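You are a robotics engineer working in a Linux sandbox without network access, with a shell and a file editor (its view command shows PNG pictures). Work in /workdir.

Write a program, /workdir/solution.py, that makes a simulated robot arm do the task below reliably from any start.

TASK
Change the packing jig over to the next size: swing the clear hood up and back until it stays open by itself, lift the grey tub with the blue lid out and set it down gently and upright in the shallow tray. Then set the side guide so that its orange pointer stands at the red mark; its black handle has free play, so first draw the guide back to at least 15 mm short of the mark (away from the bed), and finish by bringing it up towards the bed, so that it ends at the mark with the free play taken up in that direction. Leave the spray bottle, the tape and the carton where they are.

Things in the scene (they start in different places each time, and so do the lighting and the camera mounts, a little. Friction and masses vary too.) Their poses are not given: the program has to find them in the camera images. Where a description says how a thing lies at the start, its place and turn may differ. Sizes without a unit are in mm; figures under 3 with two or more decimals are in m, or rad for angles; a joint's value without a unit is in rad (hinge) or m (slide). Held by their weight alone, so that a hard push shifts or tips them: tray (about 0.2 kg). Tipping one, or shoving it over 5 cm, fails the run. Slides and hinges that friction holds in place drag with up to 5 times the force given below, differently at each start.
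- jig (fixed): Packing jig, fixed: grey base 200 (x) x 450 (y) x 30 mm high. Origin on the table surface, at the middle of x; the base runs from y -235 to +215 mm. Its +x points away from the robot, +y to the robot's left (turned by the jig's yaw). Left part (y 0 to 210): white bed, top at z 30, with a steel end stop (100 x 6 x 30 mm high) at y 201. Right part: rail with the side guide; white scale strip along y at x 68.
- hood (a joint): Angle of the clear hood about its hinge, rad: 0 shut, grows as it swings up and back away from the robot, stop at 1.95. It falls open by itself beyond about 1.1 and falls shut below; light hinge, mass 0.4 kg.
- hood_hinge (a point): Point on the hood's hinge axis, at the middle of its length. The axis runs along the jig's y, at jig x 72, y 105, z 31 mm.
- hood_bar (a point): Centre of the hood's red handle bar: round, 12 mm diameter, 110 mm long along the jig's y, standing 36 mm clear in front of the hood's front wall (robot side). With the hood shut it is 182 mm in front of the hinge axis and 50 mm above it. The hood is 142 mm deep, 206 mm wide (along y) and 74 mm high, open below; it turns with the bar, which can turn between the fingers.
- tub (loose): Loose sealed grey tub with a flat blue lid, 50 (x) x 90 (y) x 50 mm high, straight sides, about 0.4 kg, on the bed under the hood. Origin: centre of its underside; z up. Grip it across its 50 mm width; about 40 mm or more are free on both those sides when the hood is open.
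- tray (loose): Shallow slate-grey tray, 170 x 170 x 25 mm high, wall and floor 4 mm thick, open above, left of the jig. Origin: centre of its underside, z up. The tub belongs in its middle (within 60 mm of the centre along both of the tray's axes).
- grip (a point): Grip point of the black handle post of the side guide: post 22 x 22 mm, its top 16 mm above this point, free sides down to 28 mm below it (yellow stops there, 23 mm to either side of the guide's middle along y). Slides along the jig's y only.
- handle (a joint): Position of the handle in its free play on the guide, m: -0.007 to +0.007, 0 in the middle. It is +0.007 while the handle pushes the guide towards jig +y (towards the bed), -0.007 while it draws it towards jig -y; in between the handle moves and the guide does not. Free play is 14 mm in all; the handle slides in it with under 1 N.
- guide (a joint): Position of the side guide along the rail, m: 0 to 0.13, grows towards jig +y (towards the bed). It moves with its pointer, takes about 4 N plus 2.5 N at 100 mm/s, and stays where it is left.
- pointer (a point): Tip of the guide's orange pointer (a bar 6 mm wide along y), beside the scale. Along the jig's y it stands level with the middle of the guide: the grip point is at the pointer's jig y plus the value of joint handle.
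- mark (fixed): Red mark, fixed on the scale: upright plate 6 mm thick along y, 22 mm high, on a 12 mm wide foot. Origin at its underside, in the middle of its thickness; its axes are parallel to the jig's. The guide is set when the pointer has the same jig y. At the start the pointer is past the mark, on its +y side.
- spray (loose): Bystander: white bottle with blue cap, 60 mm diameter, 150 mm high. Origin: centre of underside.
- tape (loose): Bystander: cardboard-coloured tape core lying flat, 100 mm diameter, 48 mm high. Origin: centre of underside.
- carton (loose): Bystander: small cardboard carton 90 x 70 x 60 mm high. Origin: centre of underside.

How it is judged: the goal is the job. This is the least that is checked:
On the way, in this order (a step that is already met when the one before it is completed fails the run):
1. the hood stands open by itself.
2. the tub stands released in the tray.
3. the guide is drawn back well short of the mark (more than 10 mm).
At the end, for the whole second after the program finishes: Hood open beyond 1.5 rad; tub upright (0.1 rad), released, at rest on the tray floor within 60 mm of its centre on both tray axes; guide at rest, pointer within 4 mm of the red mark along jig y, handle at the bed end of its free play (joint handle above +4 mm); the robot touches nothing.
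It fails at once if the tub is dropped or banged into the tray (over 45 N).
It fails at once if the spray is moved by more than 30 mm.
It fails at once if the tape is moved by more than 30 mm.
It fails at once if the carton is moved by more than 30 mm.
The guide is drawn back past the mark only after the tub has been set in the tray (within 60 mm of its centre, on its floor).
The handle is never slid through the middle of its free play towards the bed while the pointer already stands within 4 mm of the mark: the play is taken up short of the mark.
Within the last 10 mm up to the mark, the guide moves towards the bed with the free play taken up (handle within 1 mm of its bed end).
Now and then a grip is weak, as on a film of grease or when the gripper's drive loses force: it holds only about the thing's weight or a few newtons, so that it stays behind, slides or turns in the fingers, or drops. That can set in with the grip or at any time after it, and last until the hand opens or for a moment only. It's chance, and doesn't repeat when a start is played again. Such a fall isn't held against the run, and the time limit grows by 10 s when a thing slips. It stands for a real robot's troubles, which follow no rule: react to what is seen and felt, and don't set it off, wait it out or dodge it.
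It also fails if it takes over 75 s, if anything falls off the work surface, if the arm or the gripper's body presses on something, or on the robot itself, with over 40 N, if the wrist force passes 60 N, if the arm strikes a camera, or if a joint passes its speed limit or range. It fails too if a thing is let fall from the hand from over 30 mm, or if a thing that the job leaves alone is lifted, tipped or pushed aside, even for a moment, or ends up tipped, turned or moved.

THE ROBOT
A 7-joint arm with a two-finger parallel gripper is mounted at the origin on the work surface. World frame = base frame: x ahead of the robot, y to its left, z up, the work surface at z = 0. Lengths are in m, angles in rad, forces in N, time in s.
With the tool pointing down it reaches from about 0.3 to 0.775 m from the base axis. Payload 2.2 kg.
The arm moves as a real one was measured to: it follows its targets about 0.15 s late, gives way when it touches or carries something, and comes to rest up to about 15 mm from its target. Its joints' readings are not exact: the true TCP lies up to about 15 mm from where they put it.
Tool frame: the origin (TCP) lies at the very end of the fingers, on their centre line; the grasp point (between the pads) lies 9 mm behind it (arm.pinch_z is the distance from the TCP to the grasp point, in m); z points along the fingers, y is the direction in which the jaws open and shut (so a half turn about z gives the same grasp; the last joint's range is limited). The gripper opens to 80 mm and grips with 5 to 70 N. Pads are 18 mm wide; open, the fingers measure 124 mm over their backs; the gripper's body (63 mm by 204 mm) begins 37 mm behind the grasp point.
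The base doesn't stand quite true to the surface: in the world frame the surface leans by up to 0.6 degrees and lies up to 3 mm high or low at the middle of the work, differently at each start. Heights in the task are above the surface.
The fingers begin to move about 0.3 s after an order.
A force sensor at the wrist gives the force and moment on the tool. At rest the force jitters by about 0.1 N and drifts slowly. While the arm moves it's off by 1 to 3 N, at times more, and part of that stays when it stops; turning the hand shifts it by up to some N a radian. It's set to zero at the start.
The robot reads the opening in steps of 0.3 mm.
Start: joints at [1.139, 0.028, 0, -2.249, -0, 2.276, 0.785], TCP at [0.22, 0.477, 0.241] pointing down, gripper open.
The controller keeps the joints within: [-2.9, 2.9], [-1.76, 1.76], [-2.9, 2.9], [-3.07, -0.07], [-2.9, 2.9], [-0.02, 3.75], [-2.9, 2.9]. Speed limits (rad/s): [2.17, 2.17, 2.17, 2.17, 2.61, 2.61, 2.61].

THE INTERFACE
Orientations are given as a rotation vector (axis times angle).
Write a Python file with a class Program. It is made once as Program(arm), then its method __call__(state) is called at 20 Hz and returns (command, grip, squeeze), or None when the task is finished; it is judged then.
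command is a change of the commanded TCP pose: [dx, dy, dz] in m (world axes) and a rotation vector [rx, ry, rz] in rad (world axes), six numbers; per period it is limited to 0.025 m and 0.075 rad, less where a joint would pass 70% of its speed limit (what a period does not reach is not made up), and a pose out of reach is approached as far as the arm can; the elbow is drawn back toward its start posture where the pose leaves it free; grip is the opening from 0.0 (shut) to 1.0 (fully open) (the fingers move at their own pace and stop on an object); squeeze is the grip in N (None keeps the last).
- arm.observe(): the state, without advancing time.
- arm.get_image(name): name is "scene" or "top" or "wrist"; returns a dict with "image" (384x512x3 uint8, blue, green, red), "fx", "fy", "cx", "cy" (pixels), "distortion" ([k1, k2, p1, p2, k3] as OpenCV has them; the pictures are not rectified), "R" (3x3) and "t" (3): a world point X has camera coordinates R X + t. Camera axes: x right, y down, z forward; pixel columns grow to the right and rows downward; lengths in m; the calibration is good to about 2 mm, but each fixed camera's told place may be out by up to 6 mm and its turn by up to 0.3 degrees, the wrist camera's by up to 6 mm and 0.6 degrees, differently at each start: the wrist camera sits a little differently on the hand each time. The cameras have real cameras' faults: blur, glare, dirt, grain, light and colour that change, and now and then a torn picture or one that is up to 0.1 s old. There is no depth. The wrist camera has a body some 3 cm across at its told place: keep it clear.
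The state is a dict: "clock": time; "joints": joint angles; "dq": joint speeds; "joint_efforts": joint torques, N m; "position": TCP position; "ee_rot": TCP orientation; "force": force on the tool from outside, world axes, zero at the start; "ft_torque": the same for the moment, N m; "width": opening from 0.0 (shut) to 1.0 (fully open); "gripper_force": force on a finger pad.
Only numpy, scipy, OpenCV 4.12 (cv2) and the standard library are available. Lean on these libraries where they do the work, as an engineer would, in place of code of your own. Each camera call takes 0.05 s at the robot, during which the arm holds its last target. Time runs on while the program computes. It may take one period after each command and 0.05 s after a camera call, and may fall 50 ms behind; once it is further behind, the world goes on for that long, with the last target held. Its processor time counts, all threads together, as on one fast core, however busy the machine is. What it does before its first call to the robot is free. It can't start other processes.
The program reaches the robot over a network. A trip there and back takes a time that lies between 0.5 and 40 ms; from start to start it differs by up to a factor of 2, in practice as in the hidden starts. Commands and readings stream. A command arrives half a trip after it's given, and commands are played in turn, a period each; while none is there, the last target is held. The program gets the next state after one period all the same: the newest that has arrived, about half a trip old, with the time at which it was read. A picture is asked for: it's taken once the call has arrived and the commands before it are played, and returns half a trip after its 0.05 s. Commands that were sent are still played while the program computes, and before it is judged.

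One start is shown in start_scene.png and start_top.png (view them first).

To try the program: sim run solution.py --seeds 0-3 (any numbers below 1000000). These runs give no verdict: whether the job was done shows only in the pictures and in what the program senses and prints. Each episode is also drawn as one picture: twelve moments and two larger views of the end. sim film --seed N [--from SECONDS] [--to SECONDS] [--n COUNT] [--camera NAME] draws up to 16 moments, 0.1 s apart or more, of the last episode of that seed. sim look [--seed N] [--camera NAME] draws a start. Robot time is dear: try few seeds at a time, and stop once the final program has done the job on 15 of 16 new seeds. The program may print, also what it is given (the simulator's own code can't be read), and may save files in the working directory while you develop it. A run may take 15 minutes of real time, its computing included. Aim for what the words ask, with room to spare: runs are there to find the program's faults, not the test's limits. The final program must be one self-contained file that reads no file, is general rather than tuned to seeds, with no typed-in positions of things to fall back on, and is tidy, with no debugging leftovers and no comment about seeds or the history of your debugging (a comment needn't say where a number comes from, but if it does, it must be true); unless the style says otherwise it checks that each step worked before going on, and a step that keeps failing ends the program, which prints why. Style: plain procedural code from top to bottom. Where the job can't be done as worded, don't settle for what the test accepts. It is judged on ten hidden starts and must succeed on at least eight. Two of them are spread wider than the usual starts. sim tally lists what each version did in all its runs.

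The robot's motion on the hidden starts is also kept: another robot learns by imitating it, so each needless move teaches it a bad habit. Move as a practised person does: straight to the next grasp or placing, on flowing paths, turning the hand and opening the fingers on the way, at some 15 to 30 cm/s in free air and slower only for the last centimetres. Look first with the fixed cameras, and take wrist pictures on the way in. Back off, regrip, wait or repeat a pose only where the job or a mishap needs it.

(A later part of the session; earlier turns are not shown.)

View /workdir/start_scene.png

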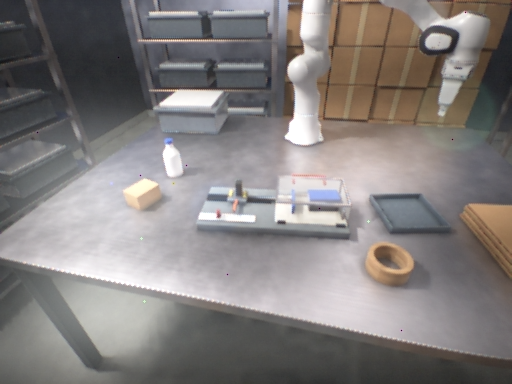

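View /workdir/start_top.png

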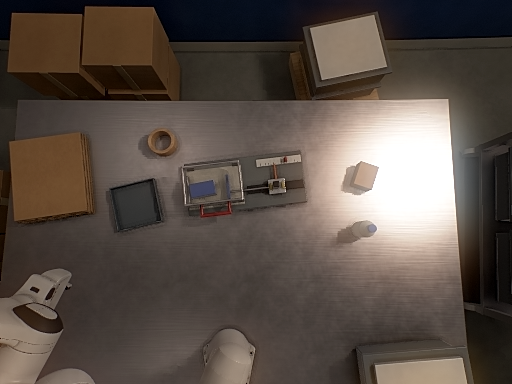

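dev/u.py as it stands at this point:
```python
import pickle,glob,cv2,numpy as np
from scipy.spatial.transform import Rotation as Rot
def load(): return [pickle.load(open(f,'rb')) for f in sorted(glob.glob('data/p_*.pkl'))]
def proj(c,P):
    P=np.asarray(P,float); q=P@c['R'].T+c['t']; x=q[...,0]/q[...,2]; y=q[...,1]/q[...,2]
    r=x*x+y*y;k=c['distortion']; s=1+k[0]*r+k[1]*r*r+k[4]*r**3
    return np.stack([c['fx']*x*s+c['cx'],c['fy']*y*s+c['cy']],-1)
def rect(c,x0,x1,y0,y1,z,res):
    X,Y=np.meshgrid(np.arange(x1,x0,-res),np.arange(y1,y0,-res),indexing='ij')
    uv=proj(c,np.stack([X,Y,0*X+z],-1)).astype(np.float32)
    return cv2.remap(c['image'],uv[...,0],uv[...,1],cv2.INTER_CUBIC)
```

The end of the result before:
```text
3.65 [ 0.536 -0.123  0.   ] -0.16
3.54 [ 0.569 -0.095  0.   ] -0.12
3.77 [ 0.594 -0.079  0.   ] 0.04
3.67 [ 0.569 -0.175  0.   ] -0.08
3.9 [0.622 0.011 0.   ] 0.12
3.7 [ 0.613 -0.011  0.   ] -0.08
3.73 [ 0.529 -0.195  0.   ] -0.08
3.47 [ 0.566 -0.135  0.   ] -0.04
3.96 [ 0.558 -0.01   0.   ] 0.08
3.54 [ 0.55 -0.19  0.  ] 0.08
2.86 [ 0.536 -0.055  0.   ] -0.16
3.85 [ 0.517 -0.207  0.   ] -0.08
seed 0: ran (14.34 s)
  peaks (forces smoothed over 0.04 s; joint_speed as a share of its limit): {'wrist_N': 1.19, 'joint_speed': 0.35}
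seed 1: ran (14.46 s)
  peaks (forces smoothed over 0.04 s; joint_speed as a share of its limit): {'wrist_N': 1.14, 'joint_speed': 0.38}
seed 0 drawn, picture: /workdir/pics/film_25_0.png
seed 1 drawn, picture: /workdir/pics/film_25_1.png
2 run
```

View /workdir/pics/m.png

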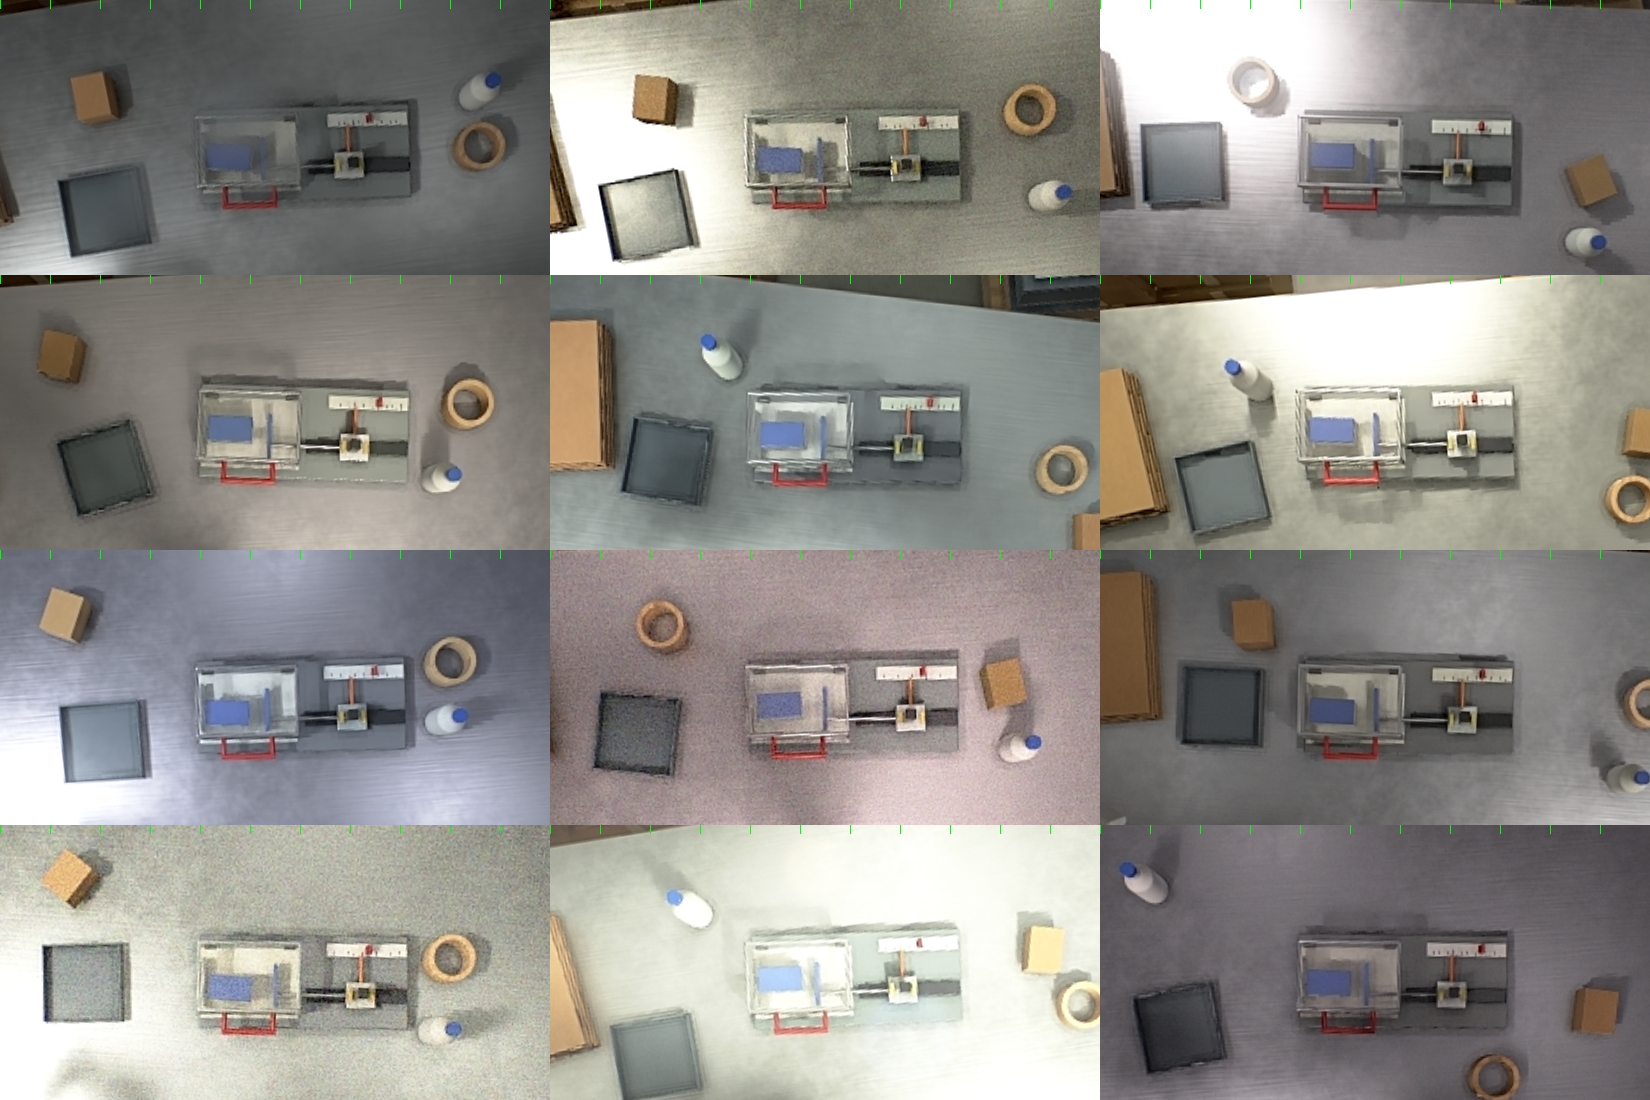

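```bash
cd /workdir; cat > dev/ex.py <<'E'
from u import *
np.set_printoptions(precision=1,suppress=True,linewidth=200)
for n,f in enumerate(sorted(glob.glob('data/e_*.pkl'))):
    S=pickle.load(open(f,'rb')); print(S['jig'])
    ims=[p[1]['image'] for p in S['pics']][1:]+[S['pics'][0][1]['image']]*2
    cv2.imwrite('pics/e%d.png'%n,np.vstack([np.hstack(ims[i:i+3]) for i in range(0,9,3)]))
    for k,(st,p,r) in enumerate(S['log']):
        if (n==0 and k%2==0) or k%6==0: print('%.2f'%st['clock'],p*1e3,(st['position']-p)*1e3,(Rot.from_rotvec(st['ee_rot'])*Rot.from_rotvec(r).inv()).as_rotvec()*1e3,st['force'],'%.1f'%(st['width']*80))
E
python3 dev/ex.py
```

View /workdir/pics/e0.png

View /workdir/pics/e1.png

```text
(array([ 0.5, -0.1,  0. ]), np.float64(-0.1599999999999996))
0.12 [220.  476.  239.6] [-0.3  0.7  0.1] [ 0.1  0.4 -0.4] [ 0.  0. -0.] 80.1
0.22 [222.3 470.4 239. ] [-2.6  6.3  0.7] [ 1.1  3.8 -3.6] [-0.1  0.1 -0. ] 80.1
0.32 [226.7 459.8 237.9] [-6.9 16.8  1.7] [ 2.8 10.4 -9.9] [-0.3  0.4  0.5] 80.1
0.42 [232.9 444.6 236.3] [-11.5  29.1   1.2] [  0.9  20.9 -22.4] [-1.3  0.9  0.3] 79.5
0.52 [240.8 425.4 234.3] [-13.6  38.8  -0.7] [ -7.7  31.4 -34.2] [-0.5  1.3 -0.6] 72.5
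0.62 [250.1 402.7 231.9] [-14.1  45.5  -1.6] [-17.5  41.3 -43.5] [-0.9  1.2 -0.6] 62.6
0.72 [260.6 377.1 229.2] [-14.4  50.8  -0.9] [-22.   48.4 -51.1] [-0.9  0.2 -0.1] 52.8
0.82 [272.1 349.1 226.3] [-15.2  54.9   0.1] [-23.4  53.3 -57.2] [-1.5  0.6  0.6] 43.2
0.92 [284.4 319.2 223.2] [-16.1  57.7   0.9] [-23.7  57.1 -62.3] [-0.6  0.  -1.1] 40.4
1.02 [297.2 287.9 219.9] [-16.7  59.2   1.3] [-23.3  60.3 -66.6] [ 0.8  0.7 -0.1] 40.1
1.12 [310.4 255.9 216.5] [-17.   59.7   1.5] [-22.2  62.8 -70.2] [-0.9  1.   0.1] 40.1
1.22 [323.7 223.6 213.1] [-17.1  59.2   1.7] [-20.4  64.8 -72.9] [ 0.8  0.7 -0.8] 40.1
1.32 [336.8 191.6 209.8] [-17.1  57.8   1.9] [-18.   66.  -74.6] [-1.4  0.2 -0.6] 40.1
1.42 [349.6 160.4 206.5] [-17.2  55.5   2.2] [-14.7  66.1 -75. ] [-0.6  0.1 -1.1] 40.1
1.52 [361.9 130.5 203.4] [-17.2  52.5   2.5] [-11.   64.8 -74.3] [ 0.5  1.  -0.4] 40.1
1.62 [373.4 102.5 200.4] [-17.   48.6   2.8] [ -7.2  62.2 -72.4] [-0.5  0.8  0.6] 40.1
1.72 [384.   76.8 197.8] [-16.6  44.2   3.1] [ -3.7  58.3 -69.5] [ 0.3  1.1 -0.2] 40.1
1.82 [393.3  54.2 195.4] [-15.9  39.1   3.5] [ -0.4  53.3 -65.5] [-0.1  0.2 -1.1] 40.1
1.92 [401.2  35.  193.4] [-15.4  33.4   4.9] [  3.6  46.5 -60.4] [ 0.7 -0.3  0.3] 40.1
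2.02 [407.4  19.8 191.8] [-14.2  27.    5.9] [  7.   39.2 -54.4] [ 0.2 -0.6  0.3] 40.1
2.12 [411.8   9.1 190.7] [-12.8  20.2   5.3] [ 10.1  32.7 -47.4] [-0.4 -0.7  0.6] 40.1
2.22 [414.1   3.5 190.1] [-11.2  12.7   3.4] [ 12.2  26.6 -39.1] [-0.8 -1.  -0. ] 40.1
2.32 [414.4   2.8 190. ] [-8.3  4.7  1.5] [ 10.5  19.9 -29.7] [-0.3 -0.   0.5] 40.1
2.42 [414.4   2.8 190. ] [-5.9  0.7  0.6] [  6.8  15.5 -22.6] [-0.  -0.3 -0.2] 40.1
2.52 [414.4   2.8 190. ] [-4.9  0.  -0. ] [  5.   14.  -18.2] [-0.2 -0.1 -0.3] 40.1
2.62 [414.4   2.8 190. ] [-4.6  0.3 -0.2] [  3.2  13.2 -14.9] [-0.1  0.1 -0.3] 40.1
2.72 [414.4   2.8 190. ] [-4.5  0.4  0.2] [  0.7  12.2 -12.9] [-0.2  0.4 -0.3] 40.1
2.82 [414.4   2.8 190. ] [-4.2  0.2  0.6] [ -0.7  11.6 -12.2] [-0.1  0.1 -0.2] 40.1
2.99 [414.5   2.8 189.5] [-4.  -0.1  1.4] [ -1.8  11.7 -11.7] [-0.2  0.  -0.1] 40.1
3.09 [415.3   2.6 185.8] [-4.7  0.   4.9] [ -2.5  11.9 -11.5] [-0.1  0.3 -0.1] 40.1
3.19 [416.7   2.4 179.6] [-5.8  0.2 10.7] [ -2.3  11.6 -11.6] [-0.2 -0.1  0.2] 40.1
3.29 [418.4   2.1 171.7] [-6.9  0.3 16.3] [ -1.9  10.9 -11.6] [-0.2  0.1  0.3] 40.1
3.39 [420.2   1.8 163.3] [-7.8  0.3 19.6] [ -1.4  10.8 -11.6] [-0.5 -0.1  0.6] 40.1
3.49 [422.    1.6 155.4] [-8.7  0.4 19.7] [ -0.6  11.5 -11.5] [-0.1  0.5 -0.1] 40.1
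3.59 [423.3   1.3 149.2] [-9.3  0.7 16.7] [  0.6  12.7 -11.3] [-0.3  0.3 -0.1] 40.1
3.69 [424.1   1.2 145.5] [-9.5  0.9 11.3] [  1.8  13.9 -11. ] [-0.4 -0.2 -0.3] 40.1
3.79 [424.3   1.2 145. ] [-8.1  0.7  4.9] [  1.5  14.5 -10.9] [-0.3 -0.3 -0.3] 40.1
3.89 [424.3   1.2 145. ] [-6.2  0.5  0.6] [ -0.1  15.  -11. ] [-0.   0.1 -0.7] 40.1
3.99 [424.3   1.2 145. ] [-4.7  0.4 -0.9] [ -1.5  15.1 -11. ] [-0.2  0.4 -0.2] 40.1
4.09 [424.3   1.2 145. ] [-4.   0.4 -0.7] [ -2.   14.6 -11. ] [-0.1  0.2  0. ] 40.1
4.19 [424.3   1.2 145. ] [-3.8  0.2 -0.5] [ -2.3  14.3 -10.9] [-0.3  0.1 -0. ] 40.1
4.29 [424.3   1.2 145. ] [-3.6  0.1 -0.4] [ -2.5  14.2 -10.9] [-0.3  0.2 -0.1] 40.1
4.47 [424.9   1.3 145.1] [-4.   0.  -0.2] [ -2.9  12.5 -10.9] [-0.1  0.3 -0.2] 40.1
4.58 [429.6   2.1 146.1] [-8.7 -0.8 -1.1] [ -4.8   1.3 -11. ] [-0.3  0.2 -0.3] 40.1
4.67 [438.3   3.5 147.8] [-16.4  -2.1  -2.3] [ -4.7 -19.4 -12.2] [-0.9 -0.  -0.6] 40.1
4.78 [449.9   5.4 150.1] [-22.9  -4.2  -1.7] [ -1.2 -51.8 -13. ] [-1.4 -0.4 -0.1] 40.4
4.88 [463.8   7.6 152.9] [-27.5  -7.1  -0.7] [ -0.8 -80.9 -13.4] [-1.  -0.8 -0.3] 47.7
4.97 [478.9  10.1 155.9] [-30.7  -8.4   0.1] [ -3.9 -95.9 -13.3] [-0.6 -0.7 -0.2] 57.2
5.08 [494.5  12.6 159.1] [-32.2  -8.    1.1] [  -6.7 -103.4  -12.5] [-0.6 -0.5 -1. ] 67.1
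5.17 [509.6  15.1 162.1] [-32.1  -7.3   1.7] [  -9.1 -105.6  -11.8] [-0.6 -1.4 -0.7] 76.6
5.28 [523.4  17.4 164.9] [-30.4  -6.2   2. ] [ -11.  -102.9  -11.2] [-0.2 -0.8 -0.2] 79.5
5.38 [535.1  19.3 167.2] [-27.   -4.7   2. ] [-12.6 -95.6 -10.5] [-0.2  0.4  0.1] 79.8
5.47 [543.7  20.7 168.9] [-21.7  -3.3   1.8] [-13.8 -83.5 -10. ] [-0.1  0.2  0.2] 80.1
5.58 [548.5  21.5 169.9] [-14.5  -2.5   1.7] [-14.2 -66.3 -10. ] [-0.1  0.2  0.6] 80.1
5.67 [549.1  21.6 170. ] [-6.1 -1.7  1.5] [-13.5 -45.5 -10.1] [0.8 0.1 0.5] 80.1
5.78 [549.1  21.6 170. ] [-0.8 -1.3  0.5] [-13.4 -31.1 -10. ] [ 0.5 -0.2  0.2] 80.1
5.88 [549.1  21.6 170. ] [ 0.7 -1.1 -1. ] [-13.5 -24.3  -9.9] [ 0.2 -0.1  0.1] 80.1
5.97 [549.1  21.6 170. ] [ 0.4 -1.  -1.6] [-12.3 -21.9 -10. ] [-0.3 -0.   0.2] 80.1
6.08 [549.1  21.6 170. ] [ 0.4 -0.8 -1.7] [-10.9 -21.5 -10.2] [-0.2  0.2  0.1] 80.1
6.17 [549.1  21.6 170. ] [ 0.4 -0.7 -1.8] [ -9.5 -21.3 -10.4] [-0.2  0.1  0. ] 80.1
6.36 [548.9  20.7 170.2] [ 0.7  0.4 -2. ] [ -7.1 -21.1 -10.6] [-0.1  0.1 -0.1] 80.1
6.46 [547.3  14.7 171.3] [ 2.3  6.5 -3.2] [ -6.4 -21.  -10.9] [-0.2  0.2 -0.1] 80.1
6.56 [544.5   3.6 173.4] [ 5.1 16.2 -5.3] [ -6.  -20.7 -12.4] [-0.8  0.4 -0.1] 80.1
6.66 [540.6 -11.4 176.2] [ 8.9 24.9 -8.3] [ -6.2 -19.4 -14. ] [ 0.6  1.1 -0. ] 80.1
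6.76 [536.1 -29.2 179.5] [ 13.   30.4 -11.1] [ -6.2 -16.8 -15.8] [-0.2  0.5 -0.1] 80.1
6.86 [531.1 -48.7 183.1] [ 16.8  33.  -12.4] [ -5.6 -14.  -17.8] [0.6 0.3 0.6] 80.1
6.96 [526.  -68.7 186.9] [ 18.8  33.2 -12.4] [ -4.7 -12.1 -19.7] [-0.3  0.1  0.3] 80.1
7.06 [521.  -88.2 190.5] [ 18.7  31.9 -11.8] [ -3.7 -11.1 -21.3] [-0.3 -0.   0.5] 80.1
7.16 [ 516.4 -105.9  193.8] [ 17.4  29.2 -10.8] [ -2.5 -11.  -22.4] [0.2 1.2 1.4] 80.1
7.26 [ 512.6 -120.9  196.6] [15.5 25.  -9.4] [ -1.3 -11.6 -22.9] [-0.4  0.5 -0.2] 80.1
7.36 [ 509.8 -132.   198.7] [13.2 18.9 -7.8] [ -0.3 -12.3 -23.1] [-0.  -0.3  0.6] 80.1
7.46 [ 508.2 -138.1  199.8] [10.7 11.1 -6.1] [  0.5 -12.8 -22.9] [-0.5  0.3  0.3] 80.1
7.56 [ 508.  -138.9  200. ] [ 8.   2.3 -4.3] [  1.3 -13.  -22.3] [-0.2 -0.3 -0. ] 80.1
7.66 [ 508.  -138.9  200. ] [ 6.5 -2.3 -3.4] [  1.7 -12.9 -21.7] [-0.5 -0.6  0.1] 80.1
7.76 [ 508.  -138.9  200. ] [ 6.4 -2.4 -3.4] [  1.9 -12.6 -20.5] [-0.3  0.1  0.2] 80.1
7.86 [ 508.  -138.9  200. ] [ 6.7 -0.7 -3.6] [  2.6 -12.3 -17.3] [0.1 0.3 0.3] 80.1
7.96 [ 508.  -138.9  200. ] [ 6.9  0.2 -3.7] [  3.3 -12.3 -15.9] [-0.2  0.3  0. ] 80.1
8.06 [ 508.  -138.9  200. ] [ 6.8 -0.1 -3.8] [  4.1 -12.4 -16.6] [-0.1  0.2 -0.1] 80.1
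8.23 [ 507.9 -139.7  199.9] [ 6.8  0.2 -3.7] [  5.  -12.4 -17.2] [-0.1  0.1  0.1] 80.1
8.33 [ 507.  -144.9  198.8] [ 7.6  5.5 -2.7] [  5.3 -12.3 -16.9] [-0.1  0.   0.1] 80.1
8.43 [ 505.5 -154.4  196.9] [ 8.8 13.8 -0.8] [  4.9 -12.2 -18.1] [-0.3  0.5  0.1] 80.1
8.53 [ 503.5 -166.8  194.4] [ 9.2 20.8  1.5] [  4.5 -11.7 -19.7] [ 0.1  1.3 -0.3] 79.5
8.63 [ 501.2 -180.9  191.5] [ 8.  24.7  4. ] [  4.5 -11.  -20.8] [ 0.1 -0.4 -0.6] 72.5
8.73 [ 498.8 -195.7  188.5] [ 5.8 26.1  6.2] [  4.5  -9.5 -21.3] [0.7 0.3 0.8] 62.6
8.83 [ 496.6 -209.9  185.6] [ 2.5 26.2  6.5] [  5.   -4.9 -21.1] [-0.3  0.3 -0.5] 52.8
8.93 [ 494.6 -222.2  183.1] [-1.1 24.7  5.8] [  5.5   0.9 -20.2] [-1.6  0.1  0.2] 42.9
9.03 [ 493.  -231.7  181.2] [-3.2 20.6  5. ] [  4.6   4.5 -19. ] [-0.4 -0.7  1.1] 33.1
9.13 [ 492.2 -237.   180.1] [-4.4 14.   3.9] [  3.2   6.8 -17.6] [-0.1 -0.6  0.4] 24.2
9.23 [ 492.1 -237.7  180. ] [-5.4  5.7  1.9] [  2.1   8.9 -16.4] [-0.5 -0.4 -0.3] 22.3
9.33 [ 492.1 -237.7  180. ] [-5.6  0.9  0.4] [  1.3  10.6 -15.6] [-0.1 -0.6 -0.3] 21.9
9.43 [ 492.1 -237.7  180. ] [-4.9  0.4 -0.2] [  1.   11.  -14.6] [-0.2 -0.1  0. ] 21.9
9.53 [ 492.1 -237.7  180. ] [-4.   1.7 -0.1] [  1.5  10.5 -11.8] [ 0.1  0.2 -0.2] 21.9
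9.63 [ 492.1 -237.7  180. ] [-3.6  2.4 -0.1] [  2.3  10.  -10.7] [-0.   0.2  0. ] 21.9
9.73 [ 492.1 -237.7  180. ] [-3.7  2.2 -0.1] [  3.3   9.6 -11.3] [-0.2 -0.  -0.1] 21.9
9.92 [ 492.1 -237.7  179.4] [-3.8  2.   0.3] [  4.9   9.  -12.3] [-0.3  0.   0.1] 21.9
10.02 [ 492.1 -237.7  175.4] [-3.7  2.   4.4] [  5.5   8.7 -12.3] [-0.4 -0.   0.1] 21.9
10.12 [ 492.1 -237.7  168.4] [-3.7  2.3 11. ] [  6.3   9.1 -12.1] [0.1 0.  0.3] 21.9
10.22 [ 492.1 -237.7  159.7] [-4.3  2.6 17. ] [  8.3  13.  -12. ] [-0.7  0.3  0.6] 21.9
10.32 [ 492.1 -237.7  150.3] [-4.4  2.4 20. ] [  9.   16.8 -12.1] [-0.3 -0.3  0.6] 21.9
10.42 [ 492.1 -237.7  141.6] [-4.   2.  19.4] [  8.3  19.9 -11.9] [-0.3  0.3  0.7] 21.9
10.52 [ 492.1 -237.7  134.6] [-3.6  1.5 15.6] [  7.1  22.6 -11.4] [-0.1 -0.3  0. ] 21.9
10.62 [ 492.1 -237.7  130.6] [-3.2  1.2  9.9] [  5.9  24.2 -11. ] [ 0.1 -0.5 -0.3] 21.9
10.72 [ 492.1 -237.7  130. ] [-2.9  1.   3.1] [  5.1  24.7 -10.7] [-0.1 -0.2  0.3] 21.9
10.82 [ 492.1 -237.7  130. ] [-2.6  0.8 -0.8] [  4.9  24.1 -10.8] [-0.3 -0.3 -0.5] 21.9
10.92 [ 492.1 -237.7  130. ] [-2.4  0.7 -1.2] [  5.2  22.7 -11. ] [0.  0.  0.3] 21.9
11.02 [ 492.1 -237.7  130. ] [-2.2  0.7 -1.2] [  5.6  21.4 -11.2] [-0.2  0.1 -0.1] 21.9
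11.12 [ 492.1 -237.7  130. ] [-2.1  0.8 -1.2] [  6.4  20.9 -11.4] [-0.4 -0.  -0. ] 21.9
11.22 [ 492.1 -237.7  130. ] [-2.   0.9 -1.3] [  7.2  20.4 -11.5] [-0.4  0.2 -0.3] 21.9
11.40 [ 492.3 -238.3  130.5] [-2.2  1.6 -1.9] [  8.7  19.7 -11.7] [-0.4  0.   0.1] 21.9
11.50 [ 494.  -242.9  134.3] [-3.8  6.2 -5.6] [  9.1  19.4 -12. ] [-0.4  0.2 -0.3] 21.9
11.60 [ 497.  -251.1  140.9] [ -6.7  13.5 -11.9] [  8.8  18.  -13.4] [-0.7  0.7 -0.4] 21.9
11.70 [ 501.  -261.9  149.7] [ -8.3  19.5 -17.4] [  5.1  10.1 -15.7] [-0.8  0.4 -0.3] 21.9
11.80 [ 505.5 -274.3  159.8] [ -7.8  22.1 -20.3] [ -3.   -6.7 -17.3] [-0.6  0.5 -0.1] 21.9
11.90 [ 510.3 -287.2  170.2] [ -7.7  22.6 -21. ] [ -8.9 -19.  -18.5] [ 0.1 -0.2 -0.4] 21.9
12.00 [ 514.8 -299.5  180.3] [ -8.2  22.2 -19.5] [-10.5 -23.5 -19.2] [ 0.  -0.5 -0.8] 21.9
12.10 [ 518.8 -310.4  189.1] [ -8.4  20.5 -15.7] [-10.8 -25.7 -19.6] [-0.2  0.  -0.5] 21.9
12.20 [ 521.8 -318.6  195.7] [ -7.9  17.3 -10.7] [-10.9 -26.8 -19.6] [-0.1 -0.7  1.1] 21.9
12.30 [ 523.5 -323.2  199.5] [-6.3 11.9 -5.6] [-10.7 -26.4 -19.4] [-0.4 -0.   0.2] 21.9
12.40 [ 523.7 -323.8  200. ] [-3.7  4.9 -0.7] [-10.  -24.7 -19.2] [-0.7 -0.1 -0. ] 21.9
12.50 [ 523.7 -323.8  200. ] [-1.8  0.8  1. ] [ -8.9 -21.9 -19. ] [ 0.  -0.1  0.4] 21.9
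12.60 [ 523.7 -323.8  200. ] [-0.7  0.2 -0. ] [ -7.6 -19.1 -18.4] [0.  0.2 0.2] 21.9
12.70 [ 523.7 -323.8  200. ] [-0.2  1.  -1.4] [ -6.2 -17.7 -16.7] [-0.2 -0.  -0.2] 21.9
12.80 [ 523.7 -323.8  200. ] [ 0.1  1.5 -1.6] [ -5.5 -17.7 -16. ] [-0.2  0.4  0. ] 21.9
12.90 [ 523.7 -323.8  200. ] [ 0.2  1.3 -1.4] [ -5.  -18.4 -16.4] [-0.1  0.2  0.1] 21.9
(array([0.6, 0. , 0. ]), np.float64(0.12000000000000066))
0.12 [220.1 476.2 239.6] [-0.4  0.6  0.1] [ 0.1  0.5 -0.8] [-0.   0.2 -0. ] 80.1
0.42 [236.7 451.1 236.3] [-15.2  23.7   2.2] [  0.4  20.9 -39.2] [-0.8  0.8  0.8] 79.8
0.72 [272.4 397.2 229.2] [-21.4  42.1  -0. ] [-21.1  48.6 -82.4] [-0.3  0.6 -1.5] 53.7
1.02 [319.5 326.  219.9] [-25.6  49.4   2.1] [ -20.7   60.1 -106.8] [-0.7  0.3  0.1] 40.1
1.32 [370.4 249.1 209.8] [-26.5  48.3   2.7] [ -14.7   64.2 -116.8] [0.3 0.5 0.5] 40.1
1.62 [417.5 178.  200.4] [-24.8  40.8   3. ] [  -6.3   60.6 -110.9] [-0.3  1.1 -1. ] 40.1
1.93 [453.2 124.1 193.4] [-21.7  27.3   6.4] [  3.2  47.1 -87. ] [ 0.8 -0.2  0.5] 40.1
2.23 [469.8  99.  190.1] [-13.2   8.7   2.6] [ -1.7  26.5 -43.3] [ 1.3  0.2 -0.3] 40.1
2.52 [470.2  98.4 190. ] [-4.9 -2.  -0.1] [ -3.   15.8 -13.7] [0.1 0.2 0.1] 40.1
2.83 [470.2  98.4 190. ] [-4.9 -0.3  0.5] [ -2.5  15.1 -10.5] [0.  0.3 0. ] 40.1
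3.23 [472.5  98.7 179.6] [-7.1 -0.9 10.4] [ -2.9  15.9 -10.8] [0.2 0.3 0.2] 40.1
3.52 [477.8  99.3 155.4] [-10.7  -1.3  18.8] [ -0.6  18.  -10.4] [-0.9  0.4  0. ] 40.1
3.83 [480.1  99.6 145. ] [-8.3 -0.7  4.5] [-2.  19.  -9.5] [ 0.2  0.2 -0.5] 40.1
4.12 [480.1  99.6 145. ] [-4.3 -0.3 -1.1] [-3.4 17.5 -9.7] [0.  0.2 0. ] 40.1
4.52 [480.7  99.9 145.1] [-4.7 -0.5 -1.2] [ -1.5  16.2 -10.3] [ 0.1  0.3 -0.1] 40.1
4.82 [503.7 110.7 150.1] [-21.9  -8.6  -2.2] [  9.4 -53.2  -9.1] [-0.7  0.  -0.1] 40.1
5.12 [544.4 130.  159.1] [-31.7 -13.6   0.2] [  13.2 -103.    -9.4] [-0.4 -0.1  0. ] 66.5
5.42 [581.7 147.6 167.2] [-26.8 -11.9   1.1] [  6.  -97.9 -10.1] [ 0.1  0.  -0.8] 79.8
5.72 [594.5 153.7 170. ] [-6.8 -3.5  1.2] [ -5.1 -48.8 -10.6] [ 0.2  0.5 -0.5] 80.1
6.02 [594.5 153.7 170. ] [ 0.5 -1.  -1.7] [ -8.8 -24.6 -11. ] [-0.2  0.3 -0.2] 80.1
6.41 [594.5 152.8 170.2] [ 0.4  0.4 -1.8] [ -4.9 -22.9 -11.3] [-0.1  0.3  0. ] 80.1
6.71 [595.5 119.6 176.2] [ 1.  26.8 -7.9] [ -4.6 -21.9 -13.1] [-0.9  0.2  0.7] 80.1
7.01 [597.2  60.6 186.9] [  7.6  36.9 -12.5] [ -7.3 -17.3 -16.3] [-0.4  0.5 -0.5] 80.1
7.31 [598.8   6.6 196.6] [ 8.3 27.4 -9.5] [-12.8 -14.3 -16.4] [-0.4 -0.7  0.1] 80.1
7.61 [599.4 -11.9 200. ] [ 7.1  2.1 -4.7] [-14.3 -13.4 -14.3] [-0.1 -0.6 -0.3] 80.1
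7.91 [599.4 -11.9 200. ] [ 6.7 -2.  -3.8] [-13.3 -12.7 -10.7] [0.1 0.2 0.1] 80.1
8.30 [599.4 -12.6 199.9] [ 6.6 -0.2 -3.8] [-11.3 -12.5  -9.4] [0.1 0.2 0.2] 80.1
8.60 [602.7 -39.9 194.4] [ 3.2 20.9  1.7] [-10.4 -12.4 -13. ] [-0.2  1.7 -0.4] 79.8
8.90 [608.  -83.2 185.6] [-5.6 24.6  6.3] [-11.2  -4.9 -15.2] [-0.5 -0.3 -0.9] 53.7
9.20 [ 611.2 -110.5  180.1] [-7.6 11.3  3.4] [-11.9   1.8 -13.8] [0.5 0.  0.5] 24.5
9.50 [ 611.3 -111.2  180. ] [-3.8 -2.2 -0.8] [-12.3   2.  -12.2] [ 0.2  0.  -0.3] 21.9
9.80 [ 611.3 -111.2  180. ] [-2.9 -0.1 -0.6] [-10.8   0.8  -8.9] [0.1 0.2 0.2] 21.9
10.20 [ 611.3 -111.2  168.4] [-3.   0.  10.6] [-7.3  0.9 -9.7] [0.3 0.3 0.7] 21.9
10.50 [ 611.3 -111.2  141.6] [-5.6  0.6 19.1] [-2.7 20.6 -9.6] [ 0.6  0.1 -0. ] 21.9
10.80 [ 611.3 -111.2  130. ] [-4.5  0.3  3. ] [-2.7 23.4 -9.2] [-0.2  0.8 -0.6] 21.9
11.10 [ 611.3 -111.2  130. ] [-3.6  0.4 -1.4] [-1.1 20.3 -9.4] [0.2 0.3 0. ] 21.9
11.50 [ 611.7 -111.7  130.5] [-3.9  1.2 -2. ] [ 1.9 19.6 -9.9] [ 0.2  0.2 -0. ] 21.9
11.80 [ 626.6 -132.1  149.7] [-14.5  17.2 -16.6] [  0.6   8.3 -14.4] [-0.   1.2 -0.6] 21.9
12.10 [ 650.3 -164.4  180.3] [-17.7  20.3 -17.1] [ -5.5 -25.8 -18.7] [ 1.   1.  -1.2] 21.9
12.40 [ 665.2 -184.7  199.5] [-11.3  10.1  -6.6] [ -6.1 -26.4 -18.8] [ 0.5 -0.4  0.9] 21.9
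12.70 [ 665.6 -185.2  200. ] [-1.2 -0.3 -0. ] [ -4.8 -19.  -17.7] [0.1 0.  0.6] 21.9
13.00 [ 665.6 -185.2  200. ] [-0.3  1.1 -1.4] [ -2.8 -17.3 -15.7] [0.2 0.1 0.1] 21.9
```

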